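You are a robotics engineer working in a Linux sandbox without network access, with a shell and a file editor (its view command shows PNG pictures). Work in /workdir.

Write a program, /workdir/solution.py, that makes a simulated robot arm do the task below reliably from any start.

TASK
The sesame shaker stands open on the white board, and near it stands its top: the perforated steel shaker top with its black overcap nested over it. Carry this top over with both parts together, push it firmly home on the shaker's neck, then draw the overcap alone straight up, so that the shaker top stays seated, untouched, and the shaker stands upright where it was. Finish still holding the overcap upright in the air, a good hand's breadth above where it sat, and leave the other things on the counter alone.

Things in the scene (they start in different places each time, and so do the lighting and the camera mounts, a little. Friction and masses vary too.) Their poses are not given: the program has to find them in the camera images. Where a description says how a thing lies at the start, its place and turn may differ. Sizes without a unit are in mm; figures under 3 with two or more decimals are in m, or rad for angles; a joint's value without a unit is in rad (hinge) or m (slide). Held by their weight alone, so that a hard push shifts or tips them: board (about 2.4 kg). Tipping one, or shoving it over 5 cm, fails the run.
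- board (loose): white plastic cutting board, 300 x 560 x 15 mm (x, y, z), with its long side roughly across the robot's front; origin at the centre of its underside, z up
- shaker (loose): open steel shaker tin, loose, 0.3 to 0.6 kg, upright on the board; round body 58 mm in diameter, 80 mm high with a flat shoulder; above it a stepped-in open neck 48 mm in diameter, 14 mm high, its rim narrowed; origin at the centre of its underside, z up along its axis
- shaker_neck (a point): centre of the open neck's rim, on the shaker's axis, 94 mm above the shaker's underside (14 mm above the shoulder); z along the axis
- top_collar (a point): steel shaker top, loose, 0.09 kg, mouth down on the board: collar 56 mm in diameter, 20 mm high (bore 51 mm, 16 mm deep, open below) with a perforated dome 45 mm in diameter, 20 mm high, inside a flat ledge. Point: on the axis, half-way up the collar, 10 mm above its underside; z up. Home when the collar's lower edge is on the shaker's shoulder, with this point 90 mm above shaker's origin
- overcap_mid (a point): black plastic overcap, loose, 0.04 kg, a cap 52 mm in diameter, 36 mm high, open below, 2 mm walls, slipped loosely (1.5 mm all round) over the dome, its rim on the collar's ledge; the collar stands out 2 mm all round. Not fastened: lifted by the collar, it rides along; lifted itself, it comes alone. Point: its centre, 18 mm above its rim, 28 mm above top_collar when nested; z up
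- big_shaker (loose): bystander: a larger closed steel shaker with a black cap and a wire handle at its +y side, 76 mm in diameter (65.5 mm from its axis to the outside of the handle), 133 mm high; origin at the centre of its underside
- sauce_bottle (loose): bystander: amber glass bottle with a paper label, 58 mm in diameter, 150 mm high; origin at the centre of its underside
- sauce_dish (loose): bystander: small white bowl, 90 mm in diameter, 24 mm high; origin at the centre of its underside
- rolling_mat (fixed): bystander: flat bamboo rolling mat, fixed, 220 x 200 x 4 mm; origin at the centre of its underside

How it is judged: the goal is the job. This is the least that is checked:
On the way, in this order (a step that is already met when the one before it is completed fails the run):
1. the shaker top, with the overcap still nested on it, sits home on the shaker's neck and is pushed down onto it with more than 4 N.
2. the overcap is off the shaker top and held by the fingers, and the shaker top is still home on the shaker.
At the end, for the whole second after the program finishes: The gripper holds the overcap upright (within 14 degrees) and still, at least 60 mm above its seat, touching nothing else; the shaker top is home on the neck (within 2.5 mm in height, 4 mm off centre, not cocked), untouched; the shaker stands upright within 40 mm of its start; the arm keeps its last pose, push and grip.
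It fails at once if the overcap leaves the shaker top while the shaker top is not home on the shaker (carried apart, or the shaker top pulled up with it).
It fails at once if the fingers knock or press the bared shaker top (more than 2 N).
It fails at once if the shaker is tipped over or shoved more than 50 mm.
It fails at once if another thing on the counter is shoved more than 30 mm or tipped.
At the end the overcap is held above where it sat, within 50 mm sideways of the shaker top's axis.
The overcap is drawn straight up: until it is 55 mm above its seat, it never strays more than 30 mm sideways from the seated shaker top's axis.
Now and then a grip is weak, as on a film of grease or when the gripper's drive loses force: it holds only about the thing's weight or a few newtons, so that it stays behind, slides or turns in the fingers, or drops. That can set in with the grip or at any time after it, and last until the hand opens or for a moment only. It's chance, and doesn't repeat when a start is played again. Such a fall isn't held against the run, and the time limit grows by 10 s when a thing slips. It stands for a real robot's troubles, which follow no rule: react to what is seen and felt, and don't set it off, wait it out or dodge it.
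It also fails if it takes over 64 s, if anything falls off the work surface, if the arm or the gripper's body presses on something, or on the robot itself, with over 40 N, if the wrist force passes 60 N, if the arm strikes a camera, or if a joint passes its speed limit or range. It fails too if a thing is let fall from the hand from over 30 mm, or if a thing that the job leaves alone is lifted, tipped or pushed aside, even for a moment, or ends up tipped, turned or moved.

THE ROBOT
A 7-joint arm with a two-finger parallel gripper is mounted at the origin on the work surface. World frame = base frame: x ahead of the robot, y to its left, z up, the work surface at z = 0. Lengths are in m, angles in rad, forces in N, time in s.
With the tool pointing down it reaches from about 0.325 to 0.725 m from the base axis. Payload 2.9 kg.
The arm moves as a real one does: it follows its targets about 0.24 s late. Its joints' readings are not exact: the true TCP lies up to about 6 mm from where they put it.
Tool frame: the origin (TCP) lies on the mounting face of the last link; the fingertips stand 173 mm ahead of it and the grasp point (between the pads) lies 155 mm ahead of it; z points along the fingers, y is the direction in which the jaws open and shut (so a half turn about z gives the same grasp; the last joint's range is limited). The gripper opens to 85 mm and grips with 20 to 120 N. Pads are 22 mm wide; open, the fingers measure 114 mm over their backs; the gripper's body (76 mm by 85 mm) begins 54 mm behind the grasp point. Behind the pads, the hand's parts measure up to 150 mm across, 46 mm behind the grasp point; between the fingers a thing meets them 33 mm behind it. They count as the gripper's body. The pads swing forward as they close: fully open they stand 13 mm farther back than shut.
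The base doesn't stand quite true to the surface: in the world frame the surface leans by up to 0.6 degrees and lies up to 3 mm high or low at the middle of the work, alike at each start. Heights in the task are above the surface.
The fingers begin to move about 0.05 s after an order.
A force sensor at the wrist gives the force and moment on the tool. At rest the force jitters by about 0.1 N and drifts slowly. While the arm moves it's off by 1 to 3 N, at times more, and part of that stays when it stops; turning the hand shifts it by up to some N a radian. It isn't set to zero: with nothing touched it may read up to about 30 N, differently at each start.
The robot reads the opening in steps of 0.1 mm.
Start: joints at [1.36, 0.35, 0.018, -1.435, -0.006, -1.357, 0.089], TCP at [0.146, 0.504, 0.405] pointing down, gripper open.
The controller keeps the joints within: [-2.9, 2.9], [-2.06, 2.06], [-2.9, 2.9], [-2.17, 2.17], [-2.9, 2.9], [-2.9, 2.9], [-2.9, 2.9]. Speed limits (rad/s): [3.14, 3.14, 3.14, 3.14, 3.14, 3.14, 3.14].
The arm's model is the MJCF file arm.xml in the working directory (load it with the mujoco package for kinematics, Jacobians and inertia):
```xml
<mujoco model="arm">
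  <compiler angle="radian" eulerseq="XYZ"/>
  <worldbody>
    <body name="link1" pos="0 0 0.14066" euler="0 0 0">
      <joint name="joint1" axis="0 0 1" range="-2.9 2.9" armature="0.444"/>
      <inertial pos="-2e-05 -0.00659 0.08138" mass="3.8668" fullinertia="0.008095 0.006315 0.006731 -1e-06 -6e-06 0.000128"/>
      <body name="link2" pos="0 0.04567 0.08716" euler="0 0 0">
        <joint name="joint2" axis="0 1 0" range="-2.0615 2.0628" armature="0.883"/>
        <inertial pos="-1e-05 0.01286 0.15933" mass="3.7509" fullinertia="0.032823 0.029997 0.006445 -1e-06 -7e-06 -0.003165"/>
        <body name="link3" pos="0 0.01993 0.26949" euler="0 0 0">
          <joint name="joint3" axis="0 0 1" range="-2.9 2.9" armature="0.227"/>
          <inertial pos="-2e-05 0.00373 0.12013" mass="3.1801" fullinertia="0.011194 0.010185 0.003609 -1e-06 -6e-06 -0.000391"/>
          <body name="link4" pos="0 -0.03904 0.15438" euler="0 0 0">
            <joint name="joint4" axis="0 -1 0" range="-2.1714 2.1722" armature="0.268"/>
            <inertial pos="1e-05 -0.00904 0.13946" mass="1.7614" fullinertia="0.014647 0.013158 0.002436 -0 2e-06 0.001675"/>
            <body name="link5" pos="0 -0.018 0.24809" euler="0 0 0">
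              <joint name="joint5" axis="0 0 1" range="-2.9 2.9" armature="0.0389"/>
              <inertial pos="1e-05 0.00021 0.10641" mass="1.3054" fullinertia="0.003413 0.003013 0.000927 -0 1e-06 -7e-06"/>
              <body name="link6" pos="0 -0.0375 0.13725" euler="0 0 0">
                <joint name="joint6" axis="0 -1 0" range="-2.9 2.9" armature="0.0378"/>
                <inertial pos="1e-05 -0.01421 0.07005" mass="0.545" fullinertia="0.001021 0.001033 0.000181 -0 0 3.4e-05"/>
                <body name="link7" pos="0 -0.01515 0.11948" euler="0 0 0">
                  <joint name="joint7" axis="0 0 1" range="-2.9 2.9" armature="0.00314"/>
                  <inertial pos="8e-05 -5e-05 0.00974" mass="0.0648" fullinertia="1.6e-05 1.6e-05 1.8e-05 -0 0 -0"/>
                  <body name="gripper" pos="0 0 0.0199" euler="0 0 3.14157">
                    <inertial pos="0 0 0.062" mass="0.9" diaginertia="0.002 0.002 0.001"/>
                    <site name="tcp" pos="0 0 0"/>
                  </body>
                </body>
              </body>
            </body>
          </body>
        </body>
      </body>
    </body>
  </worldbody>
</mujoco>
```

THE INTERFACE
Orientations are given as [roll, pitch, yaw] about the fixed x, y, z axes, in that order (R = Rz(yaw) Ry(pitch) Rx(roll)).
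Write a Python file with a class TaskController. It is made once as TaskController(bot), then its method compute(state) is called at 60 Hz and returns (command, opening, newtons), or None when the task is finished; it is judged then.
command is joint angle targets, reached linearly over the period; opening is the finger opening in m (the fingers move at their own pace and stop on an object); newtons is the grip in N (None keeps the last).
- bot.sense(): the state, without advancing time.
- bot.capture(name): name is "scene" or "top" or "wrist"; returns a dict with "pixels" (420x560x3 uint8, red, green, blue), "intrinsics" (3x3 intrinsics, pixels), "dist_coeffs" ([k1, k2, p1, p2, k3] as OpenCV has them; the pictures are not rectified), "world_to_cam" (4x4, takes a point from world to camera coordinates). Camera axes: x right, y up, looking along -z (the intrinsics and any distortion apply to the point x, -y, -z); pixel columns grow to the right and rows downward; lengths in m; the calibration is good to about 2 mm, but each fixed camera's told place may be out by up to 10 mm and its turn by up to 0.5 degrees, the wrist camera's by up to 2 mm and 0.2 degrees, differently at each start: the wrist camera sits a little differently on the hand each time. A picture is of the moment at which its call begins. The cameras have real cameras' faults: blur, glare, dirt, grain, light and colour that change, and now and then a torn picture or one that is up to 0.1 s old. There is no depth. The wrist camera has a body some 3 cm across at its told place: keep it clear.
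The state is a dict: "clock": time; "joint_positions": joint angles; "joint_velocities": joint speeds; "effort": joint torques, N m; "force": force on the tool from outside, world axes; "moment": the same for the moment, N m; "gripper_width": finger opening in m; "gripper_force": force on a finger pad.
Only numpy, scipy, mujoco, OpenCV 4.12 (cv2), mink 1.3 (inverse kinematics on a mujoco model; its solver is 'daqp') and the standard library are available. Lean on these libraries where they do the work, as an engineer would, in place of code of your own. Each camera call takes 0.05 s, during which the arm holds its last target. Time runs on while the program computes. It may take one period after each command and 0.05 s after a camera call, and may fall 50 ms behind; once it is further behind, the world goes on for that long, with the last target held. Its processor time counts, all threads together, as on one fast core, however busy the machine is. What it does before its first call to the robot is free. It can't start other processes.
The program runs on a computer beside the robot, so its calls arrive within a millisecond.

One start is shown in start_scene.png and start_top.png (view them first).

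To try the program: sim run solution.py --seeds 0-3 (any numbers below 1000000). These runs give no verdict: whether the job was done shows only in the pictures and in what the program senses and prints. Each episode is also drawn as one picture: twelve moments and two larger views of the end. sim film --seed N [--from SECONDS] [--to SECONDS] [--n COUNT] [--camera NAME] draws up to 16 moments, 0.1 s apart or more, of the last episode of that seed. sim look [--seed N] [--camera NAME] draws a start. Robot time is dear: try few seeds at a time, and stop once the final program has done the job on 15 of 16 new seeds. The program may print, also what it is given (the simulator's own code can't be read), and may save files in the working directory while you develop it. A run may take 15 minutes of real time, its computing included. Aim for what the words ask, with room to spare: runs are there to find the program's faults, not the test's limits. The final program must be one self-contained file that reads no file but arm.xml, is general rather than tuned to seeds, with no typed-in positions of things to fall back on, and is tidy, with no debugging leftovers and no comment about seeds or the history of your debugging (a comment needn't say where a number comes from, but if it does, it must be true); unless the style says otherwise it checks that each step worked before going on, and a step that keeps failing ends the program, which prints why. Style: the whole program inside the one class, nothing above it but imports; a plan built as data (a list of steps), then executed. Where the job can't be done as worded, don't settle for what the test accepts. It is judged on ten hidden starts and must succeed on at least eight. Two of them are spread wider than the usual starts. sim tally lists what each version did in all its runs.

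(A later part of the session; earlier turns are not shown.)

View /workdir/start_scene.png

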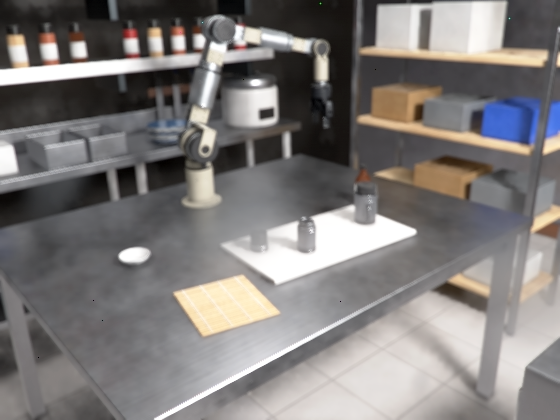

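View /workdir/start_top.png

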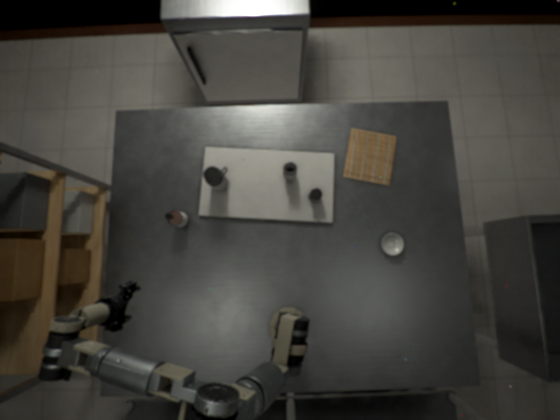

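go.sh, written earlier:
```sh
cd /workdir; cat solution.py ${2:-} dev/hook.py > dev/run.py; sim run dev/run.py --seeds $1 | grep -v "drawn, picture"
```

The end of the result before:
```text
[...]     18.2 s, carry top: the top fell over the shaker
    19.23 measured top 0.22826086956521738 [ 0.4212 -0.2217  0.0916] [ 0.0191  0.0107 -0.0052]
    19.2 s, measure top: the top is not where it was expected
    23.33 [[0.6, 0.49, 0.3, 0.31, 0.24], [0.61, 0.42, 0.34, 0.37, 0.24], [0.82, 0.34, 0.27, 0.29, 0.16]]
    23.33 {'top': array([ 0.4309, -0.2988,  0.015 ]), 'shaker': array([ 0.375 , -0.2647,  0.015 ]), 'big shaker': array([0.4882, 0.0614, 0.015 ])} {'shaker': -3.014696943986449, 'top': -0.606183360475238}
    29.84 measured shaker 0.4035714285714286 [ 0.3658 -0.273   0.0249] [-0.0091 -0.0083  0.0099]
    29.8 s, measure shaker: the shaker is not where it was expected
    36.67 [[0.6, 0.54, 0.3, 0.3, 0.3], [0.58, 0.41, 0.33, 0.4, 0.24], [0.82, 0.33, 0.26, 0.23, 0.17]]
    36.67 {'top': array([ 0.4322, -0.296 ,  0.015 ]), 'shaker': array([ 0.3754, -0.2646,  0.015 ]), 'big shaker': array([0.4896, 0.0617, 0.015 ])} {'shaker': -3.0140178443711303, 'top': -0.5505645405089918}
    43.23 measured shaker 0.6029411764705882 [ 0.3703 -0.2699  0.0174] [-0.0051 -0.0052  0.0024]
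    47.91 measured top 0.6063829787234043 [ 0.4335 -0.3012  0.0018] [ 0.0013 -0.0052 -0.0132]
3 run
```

```bash
cd /workdir; sim film --seed 24 --from 17.2 --to 18.7 --n 12 --camera wrist; sim film --seed 24 --from 46 --to 50.8 --n 8 --camera wrist; sim film --seed 22 --from 39.7 --to 42 --n 4 --camera wrist
```

```text
picture: /workdir/pics/part_0_24.png
picture: /workdir/pics/part_1_24.png
picture: /workdir/pics/part_2_22.png
```

View /workdir/pics/part_0_24.png

View /workdir/pics/part_1_24.png

View /workdir/pics/part_2_22.png

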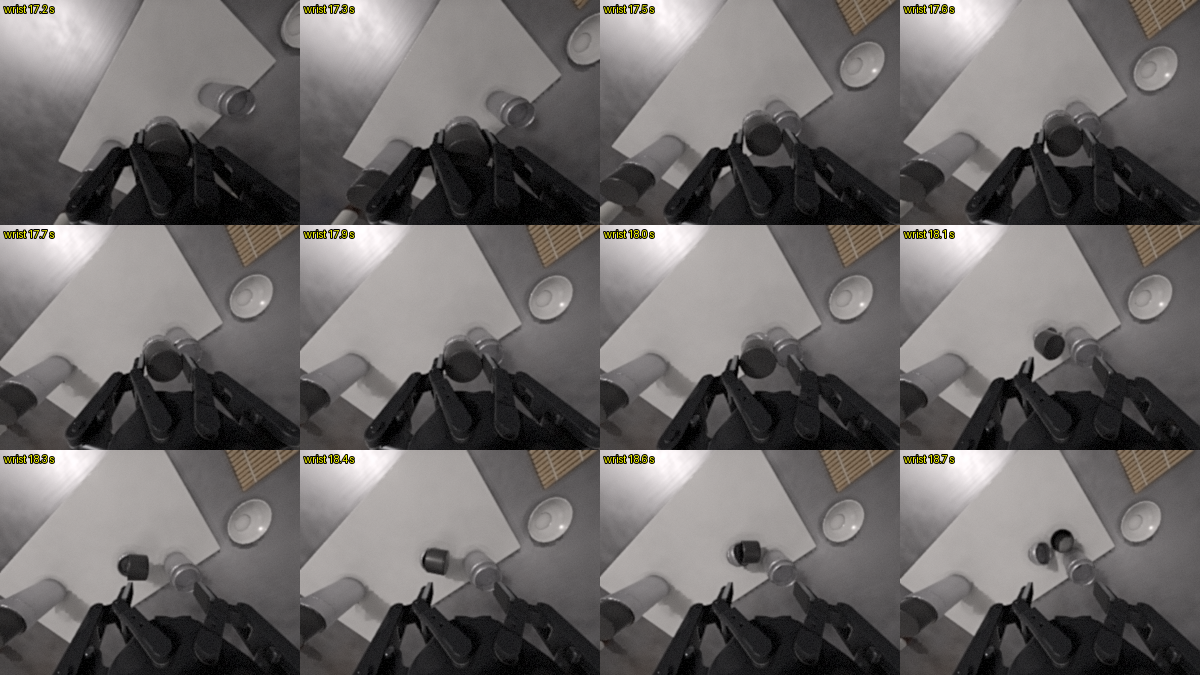

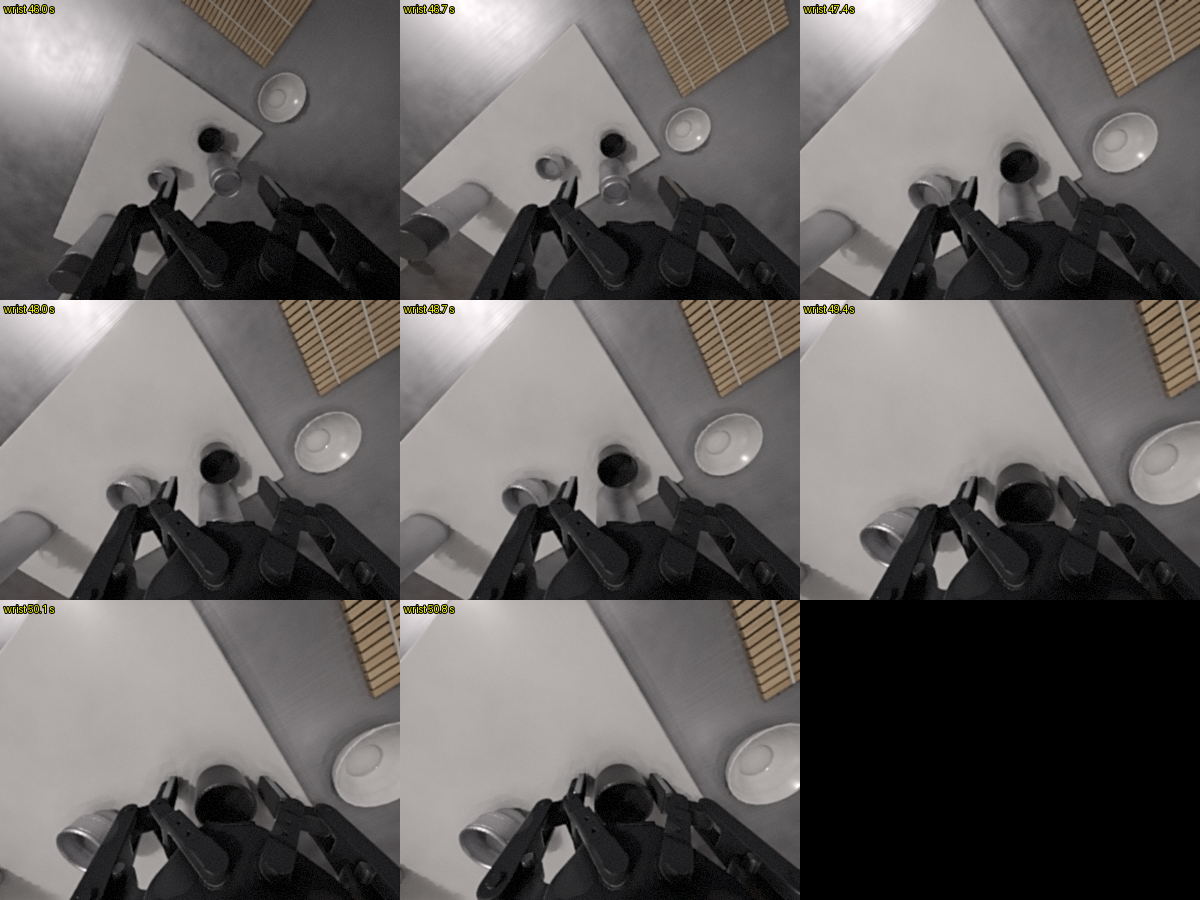

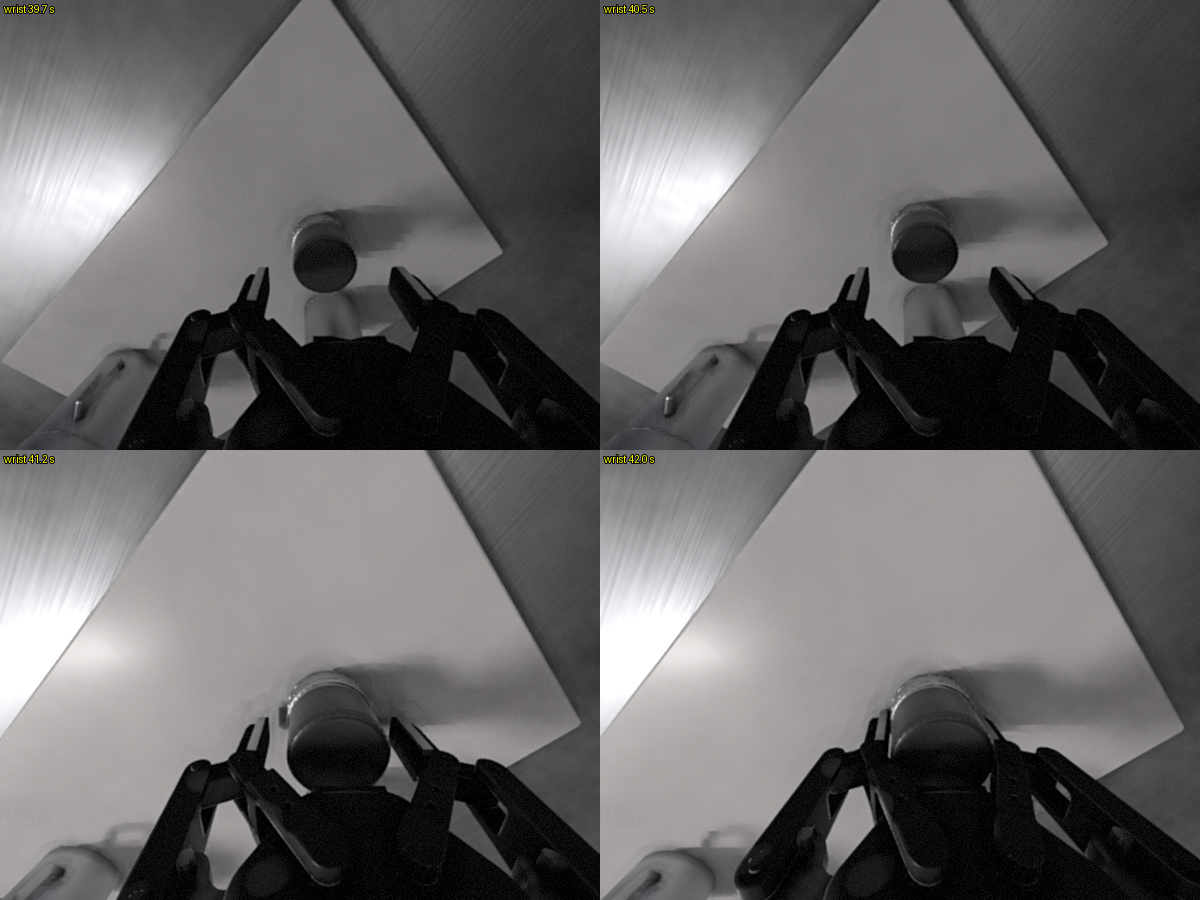

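```bash
cd /workdir; printf '\n\nTaskController.STOP = 12.9\n' > dev/i2.py; bash dev/go.sh 22 dev/i2.py | tee o.txt; id=$(grep saved o.txt | awk '{print $2}'); python - <<E
s=open('dev/t8.py').read()
s=s[:s.index("V=[view")]+'''V=[view(c) for c in sh[7:9]]; p=C.places['top']; R=[]
for z in np.arange(0.003,.028,.003):
    l=C.locate(V,'top',np.r_[p[:2],z],.015,.00125,0); f=C.fit(V,'top',l[0]); print(l,f); R.append(f)
sheet([pic(V[0],[],box=(255,175,120,130),sc=5),pic(V[0],[('top',R[0][0])],box=(255,175,120,130),sc=5),pic(V[1],[('top',R[5][0])],box=(255,175,120,130),sc=5)],3)
'''
open('dev/t10.py','w').write(s)
E
python dev/t10.py $id
```

View /workdir/m.png

```text
seed 22: ran (14.21 s, 1.52 s of it while the program computed)
  peaks (forces smoothed over 0.04 s; joint_speed as a share of its limit): {'wrist_N': 2.41, 'joint_speed': 0.59}
  printed:
    5.08 [[0.95, 0.47, 0.35, 0.31, 0.26], [0.82, 0.53, 0.32, 0.26, 0.25], [0.75, 0.33, 0.27, 0.32, 0.2]]
    5.08 {'top': array([ 0.5615, -0.0659,  0.015 ]), 'shaker': array([0.4968, 0.0005, 0.015 ]), 'big shaker': array([0.6394, 0.2331, 0.015 ])} {'shaker': -0.898962187363759, 'top': -0.9168312495490833}
    9.89 measured shaker 0.7391304347826086 [ 0.4967 -0.0007  0.0161] [-0.     -0.0013  0.0011]
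    saved d05db7
1 run
/workdir/solution.py:608: RuntimeWarning: invalid value encountered in divide
  return scores / len(views)
Traceback (most recent call last):
  File "/workdir/dev/t10.py", line 11, in <module>
    l=C.locate(V,'top',np.r_[p[:2],z],.015,.00125,0); f=C.fit(V,'top',l[0]); print(l,f); R.append(f)
                                                        ~~~~~^^^^^^^^^^^^^^
  File "/workdir/solution.py", line 638, in fit
    shift = least_squares(lambda s: np.r_[misfit(s), s / 0.01], shift,
            ~~~~~~~~~~~~~^^^^^^^^^^^^^^^^^^^^^^^^^^^^^^^^^^^^^^^^^^^^^
  File "/workdir/solution.py", line 638, in <lambda>
    shift = least_squares(lambda s: np.r_[misfit(s), s / 0.01], shift,
                                          ~~~~~~^^^
  File "/workdir/solution.py", line 632, in misfit
    return np.concatenate([weights * ((self.project(view, points + place) - pixels) * normals).sum(1)
           ~~~~~~~~~~~~~~^^^^^^^^^^^^^^^^^^^^^^^^^^^^^^^^^^^^^^^^^^^^^^^^^^^^^^^^^^^^^^^^^^^^^^^^^^^^
ValueError: need at least one array to concatenate
```

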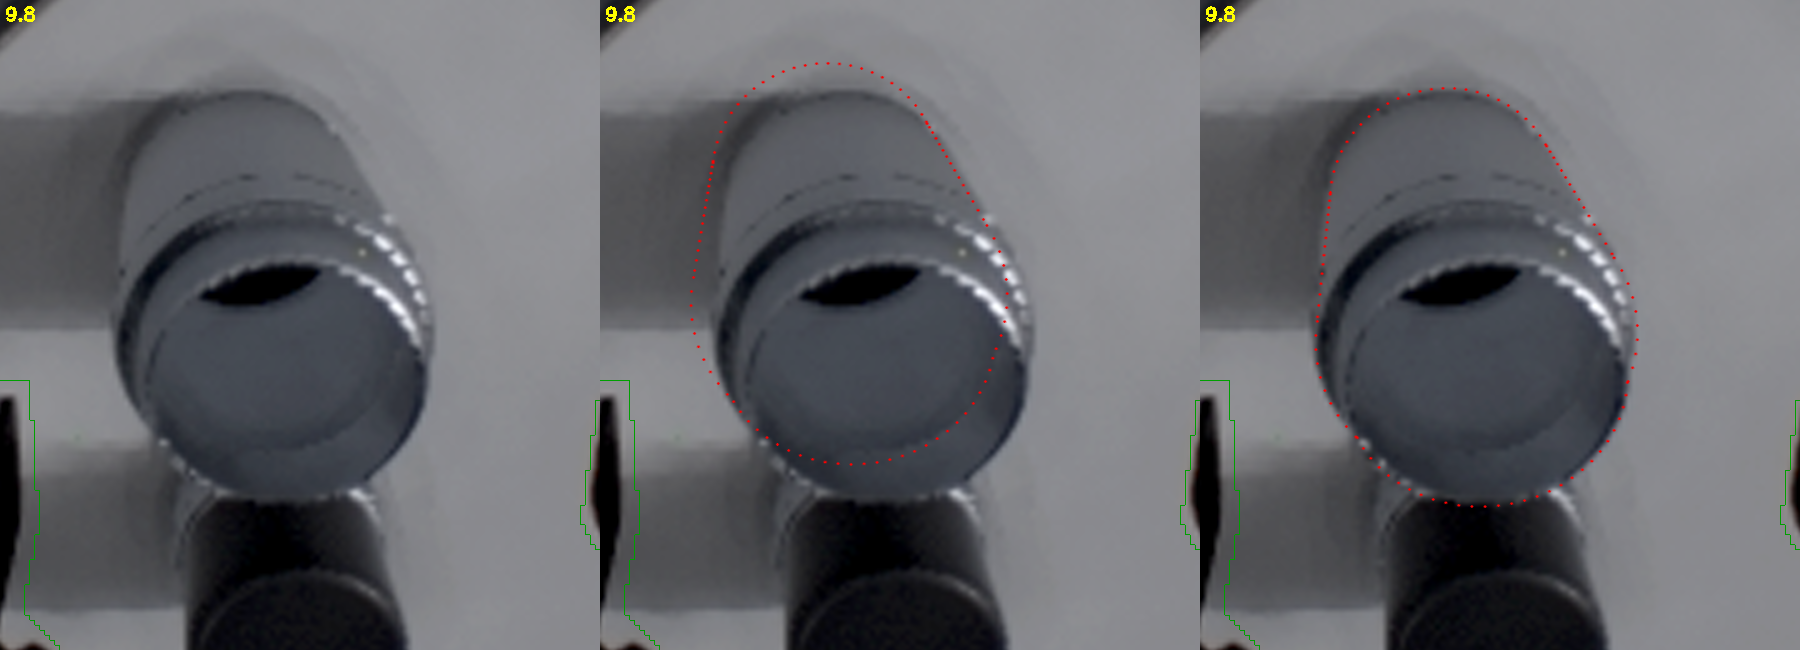

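```bash
cd /workdir; printf '\n\nTaskController.STOP = 13.6\n' > dev/i2.py; bash dev/go.sh 22 dev/i2.py | tee o.txt; id=$(grep saved o.txt | awk '{print $2}'); python dev/t10.py $id
```

View /workdir/m.png

```text
seed 22: ran (14.91 s, 1.21 s of it while the program computed)
  peaks (forces smoothed over 0.04 s; joint_speed as a share of its limit): {'wrist_N': 2.41, 'joint_speed': 0.59}
  printed:
    4.97 [[0.95, 0.47, 0.35, 0.31, 0.26], [0.83, 0.52, 0.31, 0.26, 0.25], [0.74, 0.33, 0.28, 0.32, 0.2]]
    4.97 {'top': array([ 0.5615, -0.0659,  0.015 ]), 'shaker': array([0.4968, 0.0005, 0.015 ]), 'big shaker': array([0.6394, 0.2331, 0.015 ])} {'shaker': -0.898962187363759, 'top': -0.9168312495490833}
    9.73 measured shaker 0.7318840579710145 [ 0.4967 -0.0007  0.016 ] [-0.     -0.0013  0.001 ]
    12.61 measured top 0.453125 [ 0.5539 -0.0584  0.0026] [-0.0076  0.0075 -0.0124]
    12.6 s, measure top: the top is not where it was expected
    saved a17187
1 run
(array([ 0.5528, -0.0597,  0.003 ]), 0.7064537876288268) (array([ 0.5541, -0.0589,  0.0033]), 0.453125)
(array([ 0.554 , -0.0597,  0.006 ]), 0.6603421074359506) (array([ 0.5539, -0.0584,  0.0026]), 0.453125)
(array([ 0.559 , -0.0647,  0.009 ]), 0.6443995251456043) (array([ 0.5626, -0.0659,  0.0166]), 0.6968085106382979)
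(array([ 0.5603, -0.0659,  0.012 ]), 0.6461280332482653) (array([ 0.5625, -0.0659,  0.0166]), 0.7127659574468085)
(array([ 0.5628, -0.0647,  0.015 ]), 0.6500208561608536) (array([ 0.5625, -0.0659,  0.0166]), 0.7074468085106383)
(array([ 0.5628, -0.0697,  0.018 ]), 0.6543147775313394) (array([ 0.5626, -0.0659,  0.0167]), 0.7074468085106383)
(array([ 0.564 , -0.0709,  0.021 ]), 0.6525989181701857) (array([ 0.5663, -0.0716,  0.0265]), 0.39893617021276595)
(array([ 0.5665, -0.0709,  0.024 ]), 0.6340326849830942) (array([ 0.5627, -0.0662,  0.017 ]), 0.648936170212766)
(array([ 0.5678, -0.0722,  0.027 ]), 0.6163049990304077) (array([ 0.5672, -0.0727,  0.0285]), 0.4673913043478261)
```

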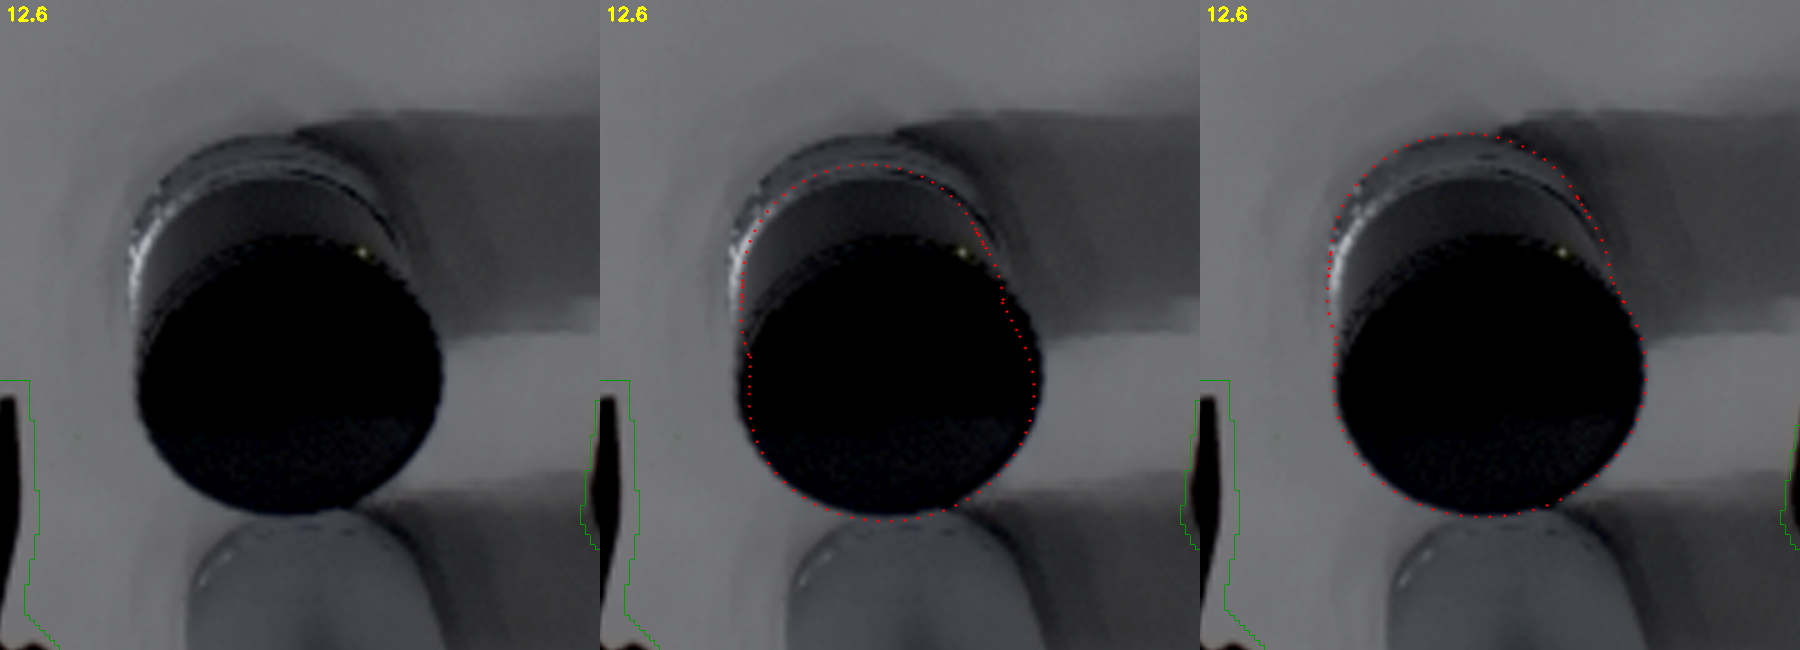

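```bash
cd /workdir; PYTHONPATH=dev python - <<'E'
from ed import edit
edit(('''        self.places[name], support = self.fit(views, name, self.locate(views, name, place, 0.015, 0.00125, 3)[0])
        self.note("measured", name, support, self.places[name], self.places[name] - place)
        self.require(support > self.SEEN, f"the {name} is not where it was expected")
''','''        starts = [self.locate(views[:2], name, place + self.UP * lift, 0.015, 0.00125, 0)[0]
                  for lift in np.linspace(-0.008, 0.008, 5)]
        found, support = max((self.fit(views, name, start) for start in starts), key=lambda fit: fit[1])
        self.note("measured", name, support, found, found - place)
        self.require(support > self.SEEN and abs(found[2] - place[2]) < 0.010, f"the {name} is not where it was expected")
        self.places[name] = found
'''),
('''        yield from self.measure("top", self.COLLAR + self.OVERCAP)
''','''        on_shaker = self.on_shaker()
        if not on_shaker:
            self.places["top"][2] = self.places["shaker"][2]
        yield from self.measure("top", self.COLLAR + self.OVERCAP, overhead=not on_shaker)
'''),
(('    def lift_top','        try:\n            yield from self.holding(self.move(np.r_[goal'),'''    def lift_top(self):
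        """Lift the top a little and see that it has come along."""
        yield from self.lift(self.gripped_at + 0.012, 0.025)
        yield from self.check_hold(0.3)

    def carry_top(self):
        if self.on_shaker():
            return
        start, goal = self.pose[:2].copy(), self.home()
        way, to_big = goal[:2] - start, self.places["big shaker"][:2] - start
        passing = np.linalg.norm(to_big - way * np.clip(to_big @ way / (way @ way), 0, 1))
        height = goal[2] + self.NECK + 0.018
        if passing < 0.115:
            height += self.SHAPES["big shaker"][-1][2] - self.SHOULDER - self.NECK
        yield from self.lift(height, 0.14)
        self.correct_held([self.look()], "top")
        goal = self.home()
'''),
("self.yaws[\"shaker\"], speed=0.2)","self.yaws[\"shaker\"], speed=0.17)"),
('''        if not self.faults["grip overcap"] + self.faults["draw overcap"]:
            return
        self.places["overcap"] = self.places["top"] + self.UP * self.COLLAR
        yield from self.measure("overcap", self.OVERCAP + 0.015)
''','''        self.places["overcap"] = self.places["top"] + self.UP * self.COLLAR
        if self.overcap_handled:
            yield from self.measure("overcap", self.OVERCAP + 0.010)
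'''),
('''        self.places["overcap"] = seated + self.UP * self.COLLAR
''',''),
('''        place = self.places["overcap"]
''','''        self.overcap_handled = True
        place = self.places["overcap"]
'''),
("        self.faults = coll","        self.gripped_at = None  # TCP height of the last grip\n        self.overcap_handled = False\n        self.faults = coll"),
(('    def draw_overcap','    # Handling'),'''    def draw_overcap(self):
        yield from self.lift(self.gripped_at + self.DRAW, 0.06)
        yield from self.holding(self.settle())

    def check_shaker(self):
        yield from self.wait(0.05)
        place, support = self.fit([self.look()], "closed shaker", self.places["shaker"])
        self.note("result", support, place - self.places["shaker"])
        self.require(support > 0.35 and np.linalg.norm(place - self.places["shaker"]) < 0.015,
                     "the shaker and its top are not seen where they stood")

    def check_hold(self, seconds=0.2):
        """See and feel that the held thing stays put; if not, set it back."""
        yield from self.holding(self.wait(seconds))
        slide = self.slide()
        yield from self.holding(self.wait(0.05))
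        if slide > 0.005 or not self.firm():
            yield from self.set_back()

'''),
('''            ("check result", self.check_result, "check result"),
''','''            ("check shaker", self.check_shaker, "check shaker"),
            ("check hold", self.check_hold, "measure overcap"),
'''),
(('    def set_back','    def lost'),'''    def lift(self, height, speed):
        """Raise the held thing straight up; if the grip weakens on the way, set it back."""
        for _ in self.holding(self.move(np.r_[self.pose[:2], height], speed=speed)):
            if self.opening < self.OPEN and not self.firm():
                yield from self.set_back()
            yield

    def set_back(self):
        """Lower the weakly held thing to where it was gripped, or until it lands, and let go."""
        self.pose[2] = max(self.tool()[0][2], self.gripped_at)
        yield from self.holding(self.lower(self.gripped_at + 0.035, 0.08),
                                self.lower(self.gripped_at + 0.001, 0.02, 4.0), self.wait(0.3))
        yield from self.release()
        raise self.Fault("the grip was weak")

'''),
('''        self.opening, self.newtons = grip
''','''        self.gripped_at = self.pose[2]
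        self.opening, self.newtons = grip
'''),
('''        for _ in range(round(seconds * self.RATE)):
            yield
''','''        for _ in range(round(seconds * self.RATE)):
            yield from self.track()
'''),
('''                return
            yield

    # Vision''','''                return
            yield from self.track()

    # Vision'''),
('''        yield from self.lift(height, 0.14)
''','''        try:
            yield from self.lift(height, 0.14)
        except self.Fault as fault:
            raise self.Fault(fault, "measure top") from None
'''),
)
E
sed -i 's/not in ("==","board")/not in ("==",)/' dev/hook.py
sed -n 120,290p solution.py
```

```text
            name, action, resume = self.plan[index]
            self.note("==", name)
            try:
                yield from action()
                index += 1
            except self.Fault as fault:
                self.faults[name] += 1
                print(f"{self.state['clock']:.1f} s, {name}: {fault}")
                if self.faults[name] >= self.TRIES:
                    print(f"Giving up: '{name}' keeps failing ({fault}).")
                    return
                index = names.index(fault.resume or resume)
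        print("Done: the top is home and the overcap is held above it.")

    # Steps

    def find_board(self):
        yield from self.wait(0.1)
        centres = self.grid(np.arange(0.3, 0.8, 0.012), np.arange(-0.35, 0.35, 0.012), [self.BOARD_TOP])
        match = self.fit_board([self.look("top")], centres, np.arange(-0.9, 0.91, 0.05))
        self.require(match > 0.25, "no board in the top picture")

    def survey(self):
        """Find the three things on the board from three wrist views along it."""
        yield from self.rise(self.TRAVEL_HEIGHT)
        back, heading = 0.08 - 0.03 * (self.faults["survey"] % 2), self.board_turn.as_rotvec()[2]
        spots = self.board + self.board_turn.apply(self.grid([-back], [0.15, 0.0, -0.15], [0.0]))
        views = []
        for spot in spots if self.pose[1] > self.board[1] else spots[::-1]:
            yield from self.move(np.r_[spot[:2], self.SURVEY_HEIGHT], heading, speed=0.4)
            yield from self.settle(0.001)
            views.append(self.look())
        for reach, step in ((0.06, 0.005), (0.006, 0.002)):
            around = np.arange(-reach, reach + step / 2, step)
            self.fit_board(views, self.board + self.grid(around, around, [0.0]),
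                           self.board_turn.as_rotvec()[2] + 3 * around)
        xs, ys = (np.arange(-half + 0.015, half - 0.01, 0.006) for half in self.BOARD_HALF)
        places = self.board + self.board_turn.apply(self.grid(xs, ys, [0.0]))
        names = ("top", "shaker", "big shaker")
        found = [self.search(views, name, places) for name in names]
        self.note([[round(s, 2) for _, s in f] for f in found])
        trios = [trio for trio in itertools.product(*found)
                 if all(np.linalg.norm(a[0] - b[0]) > 0.06 for a, b in itertools.combinations(trio, 2))]
        self.require(trios, "the things on the board cannot be told apart")
        for name, (place, score) in zip(names, max(trios, key=lambda trio: sum(s for _, s in trio))):
            self.require(score > 0.33, f"no upright {name} on the board")
            self.places[name] = np.r_[place[:2], self.BOARD_TOP]
        retries = self.faults["measure shaker"] + self.faults["measure top"]  # a new angle for each
        self.yaws["shaker"] = self.clear_yaw("shaker", heading + (0.0, 1.5, -1.5)[retries % 3])
        self.yaws["top"] = self.clear_yaw("top", self.yaws["shaker"])
        self.note(self.places, self.yaws)

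    def measure_shaker(self):
        yield from self.measure("shaker", self.SHOULDER + self.NECK, overhead=True)

    def measure_top(self):
        on_shaker = self.on_shaker()
        if not on_shaker:
            self.places["top"][2] = self.places["shaker"][2]
        yield from self.measure("top", self.COLLAR + self.OVERCAP, overhead=not on_shaker)

    def grip_collar(self):
        yield from self.grip("top", self.places["top"] + self.UP * self.COLLAR_DEPTH, self.COLLAR_GRIP)

    def lift_top(self):
        """Lift the top a little and see that it has come along."""
        yield from self.lift(self.gripped_at + 0.012, 0.025)
        yield from self.check_hold(0.3)

    def carry_top(self):
        if self.on_shaker():
            return
        start, goal = self.pose[:2].copy(), self.home()
        way, to_big = goal[:2] - start, self.places["big shaker"][:2] - start
        passing = np.linalg.norm(to_big - way * np.clip(to_big @ way / (way @ way), 0, 1))
        height = goal[2] + self.NECK + 0.018
        if passing < 0.115:
            height += self.SHAPES["big shaker"][-1][2] - self.SHOULDER - self.NECK
        try:
            yield from self.lift(height, 0.14)
        except self.Fault as fault:
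            raise self.Fault(fault, "measure top") from None
        self.correct_held([self.look()], "top")
        goal = self.home()
        try:
            yield from self.holding(self.move(np.r_[goal[:2], height], self.yaws["shaker"], speed=0.17),
                                    self.move(goal + self.UP * (self.NECK + 0.012)), self.settle(0.0006))
        except self.Fault:
            if np.linalg.norm(self.tool()[0][:2] - goal[:2]) < 0.02:
                self.expect_top_on_shaker()
                raise self.Fault("the top fell over the shaker", "measure top")
            raise

    def push_home(self):
        """Lower the top over the neck and push; if it lands on the rim, move towards the contact."""
        self.expect_top_on_shaker()
        home = self.home()[2]
        for tries_left in reversed(range(self.TRIES)):
            zero = self.wrench()
            yield from self.holding(self.press(zero, home - 0.006))
            tcp, axes = self.tool()
            height = tcp[2] - home
            self.note("pushed", height, tcp - self.home(), self.wrench() - zero)
            if height < 0.65 * self.NECK or not tries_left:
                break
            force, moment = np.split(self.wrench() - zero, 2)
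            towards = np.cross(self.UP, moment - np.cross(axes @ self.held, force))
            spot = tcp + self.UP * 0.005 + 0.0025 * towards / np.linalg.norm(towards)
            yield from self.holding(self.rise(spot[2]), self.move(spot), self.settle(0.0004))
        self.places["top"][:2] = (tcp + axes @ self.held)[:2]
        yield from self.ease_off()
        if abs(height) > (0.007 if self.faults["push home"] else 0.004):  # a fresh grip rules out a slide
            yield from self.release()
            raise self.Fault(f"the push ended {height * 1000:.0f} mm from home")

    def release_collar(self):
        tcp, axes = self.tool()
        self.centred = tcp
        seated = tcp + axes @ self.held
        yield from self.release()
        yield from self.move(np.r_[tcp[:2], seated[2] + self.COLLAR + self.OVERCAP_DEPTH])
        yield from self.settle()
        place, support = self.fit(self.looks(), "top", seated)
        self.note("seated", support, place - seated, place - self.places["shaker"])
        self.require(support > self.SEEN and np.linalg.norm(place - seated) < 0.005, "the top did not stay home")
        self.places["top"] = seated
        self.yaws["overcap"] = self.pose[3]

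    def measure_overcap(self):
        """Find the overcap again after it has slipped; at first it is known to be on its seat."""
        self.places["overcap"] = self.places["top"] + self.UP * self.COLLAR
        if self.overcap_handled:
            yield from self.measure("overcap", self.OVERCAP + 0.010)

    def grip_overcap(self):
        self.overcap_handled = True
        place = self.places["overcap"]
        nested = np.linalg.norm((place - self.places["top"])[:2]) < 0.003
        rim = max(place[2], self.places["top"][2] + self.COLLAR)
        spot = np.r_[(self.centred if nested else place)[:2], rim + self.OVERCAP_DEPTH]
        yield from self.grip("overcap", spot, self.OVERCAP_GRIP)

    def draw_overcap(self):
        yield from self.lift(self.gripped_at + self.DRAW, 0.06)
        yield from self.holding(self.settle())

    def check_shaker(self):
        yield from self.wait(0.05)
        place, support = self.fit([self.look()], "closed shaker", self.places["shaker"])
        self.note("result", support, place - self.places["shaker"])
        self.require(support > 0.35 and np.linalg.norm(place - self.places["shaker"]) < 0.015,
                     "the shaker and its top are not seen where they stood")

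    def check_hold(self, seconds=0.2):
        """See and feel that the held thing stays put; if not, set it back."""
        yield from self.holding(self.wait(seconds))
        slide = self.slide()
        yield from self.holding(self.wait(0.05))
        if slide > 0.005 or not self.firm():
            yield from self.set_back()

    # Handling

    def require(self, condition, reason):
        if not condition:
            raise self.Fault(reason)

    def measure(self, name, height, overhead=False):
        """Hover over a thing with the open hand and measure its place from close by;
        `overhead` adds a view with the camera nearly above it."""
        self.opening = self.OPEN
```

```bash
cd /workdir; PYTHONPATH=dev python - <<'E'
from ed import edit
edit((('    def lift_top','    def push_home'),'''    def test_lift(self):
        yield from self.lift(self.gripped_at + 0.012, 0.025)
        yield from self.check_hold(0.3)

    def raise_top(self):
        """Raise the top above the neck, or above the big shaker if the way passes it."""
        if self.on_shaker():
            return
        goal = self.home()
        way, to_big = goal[:2] - self.pose[:2], self.places["big shaker"][:2] - self.pose[:2]
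        passing = np.linalg.norm(to_big - way * np.clip(to_big @ way / (way @ way), 0, 1))
        tallest = self.SHAPES["big shaker" if passing < 0.115 else "shaker"][-1][2]
        yield from self.lift(goal[2] - self.SHOULDER + tallest + 0.018, 0.14)
        self.correct_held([self.look()], "top")

    def carry_top(self):
        if self.on_shaker():
            return
        goal = self.home()
        try:
            yield from self.holding(self.move(np.r_[goal[:2], self.pose[2]], self.yaws["shaker"], speed=0.17),
                                    self.move(goal + self.UP * (self.NECK + 0.012)), self.settle(0.0006))
        except self.Fault:
            if np.linalg.norm(self.tool()[0][:2] - goal[:2]) > 0.02:
                raise
            self.expect_top_on_shaker()
            raise self.Fault("the top fell over the shaker", "measure top") from None

'''),
('''            ("lift top", self.lift_top, "measure top"),
''','''            ("test lift", self.test_lift, "measure top"),
            ("raise top", self.raise_top, "measure top"),
'''),
('''        self.require(support > self.SEEN and np.linalg.norm(place - seated) < 0.005, "the top did not stay home")''',
'''        self.require(support > 0.35 and np.linalg.norm(place - seated) < 0.006, "the top did not stay home")'''),
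(('        """Raise the held thing straight up','    def set_back'),'''        yield from self.holding(self.move(np.r_[self.pose[:2], height], speed=speed), firmly=True)

'''),
(('    def holding','    def slide'),'''    def holding(self, *motions, firmly=False):
        """Run the motions; stop and open the hand as soon as the thing has left it.
        With `firmly`, set the thing back as soon as the grip weakens."""
        for _ in itertools.chain(*motions):
            if self.lost():
                self.pose[2] = max(self.pose[2], self.tool()[0][2])
                yield from self.release()
                raise self.Fault("it slipped out of the fingers")
            if firmly and not self.firm():
                yield from self.set_back()
            yield

'''),
(('        yield from self.holding(self.wait(seconds))','    # Handling'),'''        yield from self.holding(self.wait(seconds), firmly=True)
        if self.slide() > 0.005:
            yield from self.set_back()
        yield from self.holding(self.wait(0.05), firmly=True)

'''),
("yield from self.holding(self.settle())\n\n    def check_shaker","yield from self.holding(self.settle(), firmly=True)\n\n    def check_shaker"),
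)
E
bash dev/go.sh 22,30-34 | grep -v -e "{'top'" | cut -c1-170
```

```text
seed 22: ran (30.12 s, 2.58 s of it while the program computed)
  peaks (forces smoothed over 0.04 s; joint_speed as a share of its limit): {'wrist_N': 19.59, 'joint_speed': 0.59}
  printed:
    0.10 board 0.5966364395819862 [0.588 0.07  0.015] [ 0.   0.  -0.2]
    4.97 board 0.7087889257862136 [0.593 0.075 0.015] [ 0.    0.   -0.17]
    4.97 board 0.7338901547662472 [0.591 0.077 0.015] [ 0.    0.   -0.17]
    4.97 [[0.95, 0.47, 0.34, 0.32, 0.25], [0.82, 0.52, 0.31, 0.26, 0.25], [0.75, 0.33, 0.27, 0.33, 0.19]]
    10.98 measured shaker 0.7318840579710145 [ 0.4967 -0.0007  0.016 ] [-0.0001 -0.0012  0.001 ]
    14.78 measured top 0.7471698113207547 [ 0.5625 -0.0658  0.0165] [-0.0005  0.0001  0.0005]
    17.00 held top 0.57 [ 0.0002 -0.0009  0.1796]
    17.88 slide [(-0.1, 0.77), (-0.0, 0.75), (7.7, 0.38), (25.3, 0.21)]
    18.75 held top 0.93 [0.0002 0.0001 0.1796]
    23.52 pushed 0.00012260527663143783 [ 0.0002 -0.0002  0.0001] [-4.6417  0.6659 19.6167  0.0085  0.9796 -0.0091]
    25.33 seated 0.8177083333333334 [0.0011 0.0004 0.0006] [0.0016 0.0001 0.0808]
    25.98 held overcap 0.7 [ 0.0003 -0.0001  0.1784]
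    28.42 result 0.5283018867924528 [-0.     -0.0003 -0.002 ]
    28.67 slide [(0.0, 1.0), (0.3, 0.64), (12.9, 0.27), (22.0, 0.27)]
    Done: the top is home and the overcap is held above it.
    saved ada215
seed 30: ran (29.57 s, 1.98 s of it while the program computed)
  peaks (forces smoothed over 0.04 s; joint_speed as a share of its limit): {'wrist_N': 17.46, 'joint_speed': 0.34}
  printed:
    0.10 board 0.8094906202290724 [0.444 0.106 0.015] [0. 0. 0.]
    4.78 board 0.7707252721581016 [0.449 0.116 0.015] [0.    0.    0.015]
    4.78 board 0.7707252721581016 [0.449 0.116 0.015] [0.    0.    0.015]
    4.78 [[0.78, 0.47, 0.31, 0.28, 0.21], [0.71, 0.5, 0.37, 0.18, 0.17], [0.67, 0.26, 0.25, 0.23, 0.21]]
    9.87 measured shaker 0.75 [0.5085 0.0672 0.0154] [-0.0003 -0.0002  0.0004]
    14.10 measured top 0.6966292134831461 [0.4381 0.1218 0.0146] [ 0.0013 -0.0019 -0.0007]
    16.33 held top 0.1 [-0.0002 -0.0022  0.1796]
    17.22 slide [(-0.0, 0.77), (-0.0, 0.79), (14.8, 0.24), (22.9, 0.22)]
    18.10 held top 0.69 [-0.0002 -0.      0.1796]
    22.97 pushed -0.00021941396510449795 [ 0.0001  0.0002 -0.0002] [-3.6009 -0.1097 18.0462 -0.0167  0.627  -0.0008]
    24.78 seated 0.8020833333333334 [-0.0003  0.0013  0.0004] [0.     0.0014 0.0802]
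    25.43 held overcap 0.81 [-0.0012 -0.0006  0.1784]
    27.87 result 0.7641509433962265 [0.0012 0.0011 0.0016]
    28.12 slide [(0.1, 1.0), (4.6, 0.43), (13.7, 0.31), (22.1, 0.41)]
    Done: the top is home and the overcap is held above it.
    saved 7f1b23
seed 31: ran (30.72 s, 1.98 s of it while the program computed)
  peaks (forces smoothed over 0.04 s; joint_speed as a share of its limit): {'wrist_N': 15.38, 'joint_speed': 0.44}
  printed:
    0.10 board 0.7081941938465319 [ 0.588 -0.098  0.015] [ 0.   0.  -0.2]
    5.17 board 0.782855376058592 [ 0.583 -0.088  0.015] [ 0.     0.    -0.185]
    5.17 board 0.8219355413041392 [ 0.581 -0.086  0.015] [ 0.     0.    -0.191]
    5.17 [[0.85, 0.41, 0.32, 0.32, 0.28], [0.69, 0.53, 0.28, 0.2, 0.2], [0.66, 0.31, 0.25, 0.19, 0.2]]
    10.64 measured shaker 0.8840579710144928 [0.568  0.0292 0.0171] [-0.0001  0.      0.0021]
    15.00 measured top 0.94140625 [ 0.6317 -0.1053  0.018 ] [0.0036 0.0012 0.0009]
    17.27 held top 0.82 [-0.0001  0.0008  0.1796]
    18.15 slide [(0.1, 0.73), (0.1, 0.76), (16.5, 0.19), (25.6, 0.28)]
    19.02 held top 0.93 [-0.0001  0.001   0.1796]
    24.03 pushed -0.00014459554509987926 [ 0.0003  0.0002 -0.0001] [-3.1096  0.4457 15.4825  0.1107  0.6131 -0.008 ]
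    25.88 seated 0.6875 [0.0002 0.0012 0.0002] [0.0011 0.0012 0.0801]
    26.53 held overcap 0.62 [0.0001 0.0004 0.1783]
    29.02 result 0.8867924528301887 [0.0011 0.0001 0.0014]
    29.27 slide [(-0.1, 0.98), (6.9, 0.43), (17.0, 0.29), (21.7, 0.48)]
    Done: the top is home and the overcap is held above it.
    saved 06c33c
seed 32: ran (38.69 s, 1.39 s of it while the program computed)
  peaks (forces smoothed over 0.04 s; joint_speed as a share of its limit): {'wrist_N': 17.12, 'joint_speed': 0.77}
  printed:
    0.10 board 0.68932699620439 [ 0.516 -0.026  0.015] [0.   0.   0.05]
    5.81 board 0.8217277228874731 [ 0.516 -0.041  0.015] [0.    0.    0.065]
    5.81 board 0.8297476776029181 [ 0.516 -0.041  0.015] [0.    0.    0.071]
    5.81 [[0.91, 0.54, 0.25, 0.37, 0.32], [0.76, 0.5, 0.4, 0.27, 0.22], [0.77, 0.29, 0.27, 0.21, 0.31]]
    10.72 measured shaker 0.8079710144927537 [ 0.5165 -0.0375  0.0176] [-0.0007 -0.0008  0.0026]
    15.87 measured top 0.9049429657794676 [0.514  0.1617 0.0164] [-0.0001  0.0001 -0.0012]
    18.04 held top 0.95 [-0.     -0.0006  0.179 ]
    18.8 s, test lift: the grip was weak
    22.79 measured top 0.908745247148289 [0.5144 0.1622 0.0164] [ 0.0004  0.0005 -0.0012]
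    25.06 held top 0.93 [-0.0001 -0.0005  0.1796]
    25.94 slide [(-0.5, 0.78), (0.1, 0.79), (18.1, 0.2), (26.5, 0.41)]
    26.82 held top 1.0 [-0.0001 -0.0007  0.1796]
    32.08 pushed 0.0007015331543986925 [0.0003 0.     0.0007] [-3.2707  0.7101 17.3722  0.2204  0.7292 -0.0106]
    33.91 seated 0.7916666666666666 [-0.0002  0.0009  0.0005] [0.0005 0.0009 0.0812]
    34.56 held overcap 0.79 [-0.0007 -0.0011  0.1784]
    36.99 result 0.8113207547169812 [0.0004 0.001  0.0023]
    37.24 slide [(0.0, 0.84), (0.0, 0.83), (12.2, 0.23), (22.3, 0.22)]
    Done: the top is home and the overcap is held above it.
    saved f10295
seed 33: ran (29.92 s, 1.23 s of it while the program computed)
  peaks (forces smoothed over 0.04 s; joint_speed as a share of its limit): {'wrist_N': 14.15, 'joint_speed': 0.35}
  printed:
    0.10 board 0.7516669517266209 [0.624 0.07  0.015] [0.   0.   0.05]
    5.09 board 0.8423966103222269 [0.624 0.07  0.015] [0.    0.    0.065]
    5.09 board 0.8506267130972921 [0.624 0.072 0.015] [0.    0.    0.071]
    5.09 [[0.88, 0.54, 0.3, 0.31, 0.39], [0.84, 0.54, 0.33, 0.23, 0.28], [0.69, 0.32, 0.26, 0.16, 0.17]]
    9.62 measured shaker 0.9166666666666666 [0.6251 0.22   0.015 ] [-0.0008  0.0002  0.    ]
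    14.03 measured top 0.9573643410852714 [0.592 0.073 0.016] [0.0018 0.0004 0.0009]
    16.27 held top 0.97 [-0.0002 -0.0006  0.1795]
    17.15 slide [(0.2, 0.88), (0.2, 0.85), (23.0, 0.32), (25.2, 0.44)]
    18.02 held top 0.97 [-0.0002 -0.0005  0.1795]
    23.25 pushed -0.0002563723505367155 [-0.0002  0.0002 -0.0003] [-2.5977 -0.4673 14.3241 -0.0304  0.5482 -0.0136]
    25.13 seated 0.7395833333333334 [0.0002 0.001  0.0001] [0.0002 0.0012 0.0798]
    25.78 held overcap 0.69 [-0.0007 -0.0011  0.1785]
    28.22 result 0.8962264150943396 [0.0005 0.0004 0.0013]
    28.47 slide [(-0.0, 0.86), (0.6, 0.4), (13.8, 0.37), (22.3, 0.42)]
    Done: the top is home and the overcap is held above it.
    saved f9ee3a
seed 34: ran (28.93 s, 1.28 s of it while the program computed)
  peaks (forces smoothed over 0.04 s; joint_speed as a share of its limit): {'wrist_N': 16.51, 'joint_speed': 0.55}
  printed:
    0.10 board 0.9714301436922361 [0.444 0.01  0.015] [0.  0.  0.4]
    5.50 board 0.9237309612382697 [0.444 0.025 0.015] [0.  0.  0.4]
    5.50 board 0.9255718099834324 [0.444 0.025 0.015] [0.    0.    0.406]
    5.50 [[0.84, 0.41, 0.29, 0.23, 0.27], [0.72, 0.47, 0.34, 0.3, 0.23], [0.77, 0.25, 0.24, 0.23, 0.15]]
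    9.68 measured shaker 0.9166666666666666 [ 0.502  -0.0184  0.018 ] [-0.0013  0.0008  0.003 ]
    13.93 measured top 0.9283018867924528 [ 0.5049 -0.1216  0.0182] [0.0012 0.0003 0.0001]
    16.07 held top 1.0 [-0.     -0.0012  0.1796]
    16.95 slide [(-0.3, 0.68), (0.1, 0.62), (12.2, 0.12), (27.9, 0.29)]
    17.83 held top 1.0 [-0.     -0.0013  0.1796]
    22.33 pushed 0.0035109997639092283 [0.0004 0.     0.0035] [-2.6379  0.4642 15.804  -0.0888  0.397  -0.004 ]
    24.15 seated 0.7760416666666666 [ 0.0008  0.0016 -0.0032] [0.0013 0.0015 0.0803]
    24.80 held overcap 0.22 [-0.0007  0.0003  0.1784]
    27.23 result 0.839622641509434 [0.0008 0.0005 0.0011]
    27.48 slide [(2.9, 0.49), (2.9, 0.5), (12.9, 0.33), (21.6, 0.28)]
    Done: the top is home and the overcap is held above it.
    saved 7f5e34
6 run
```

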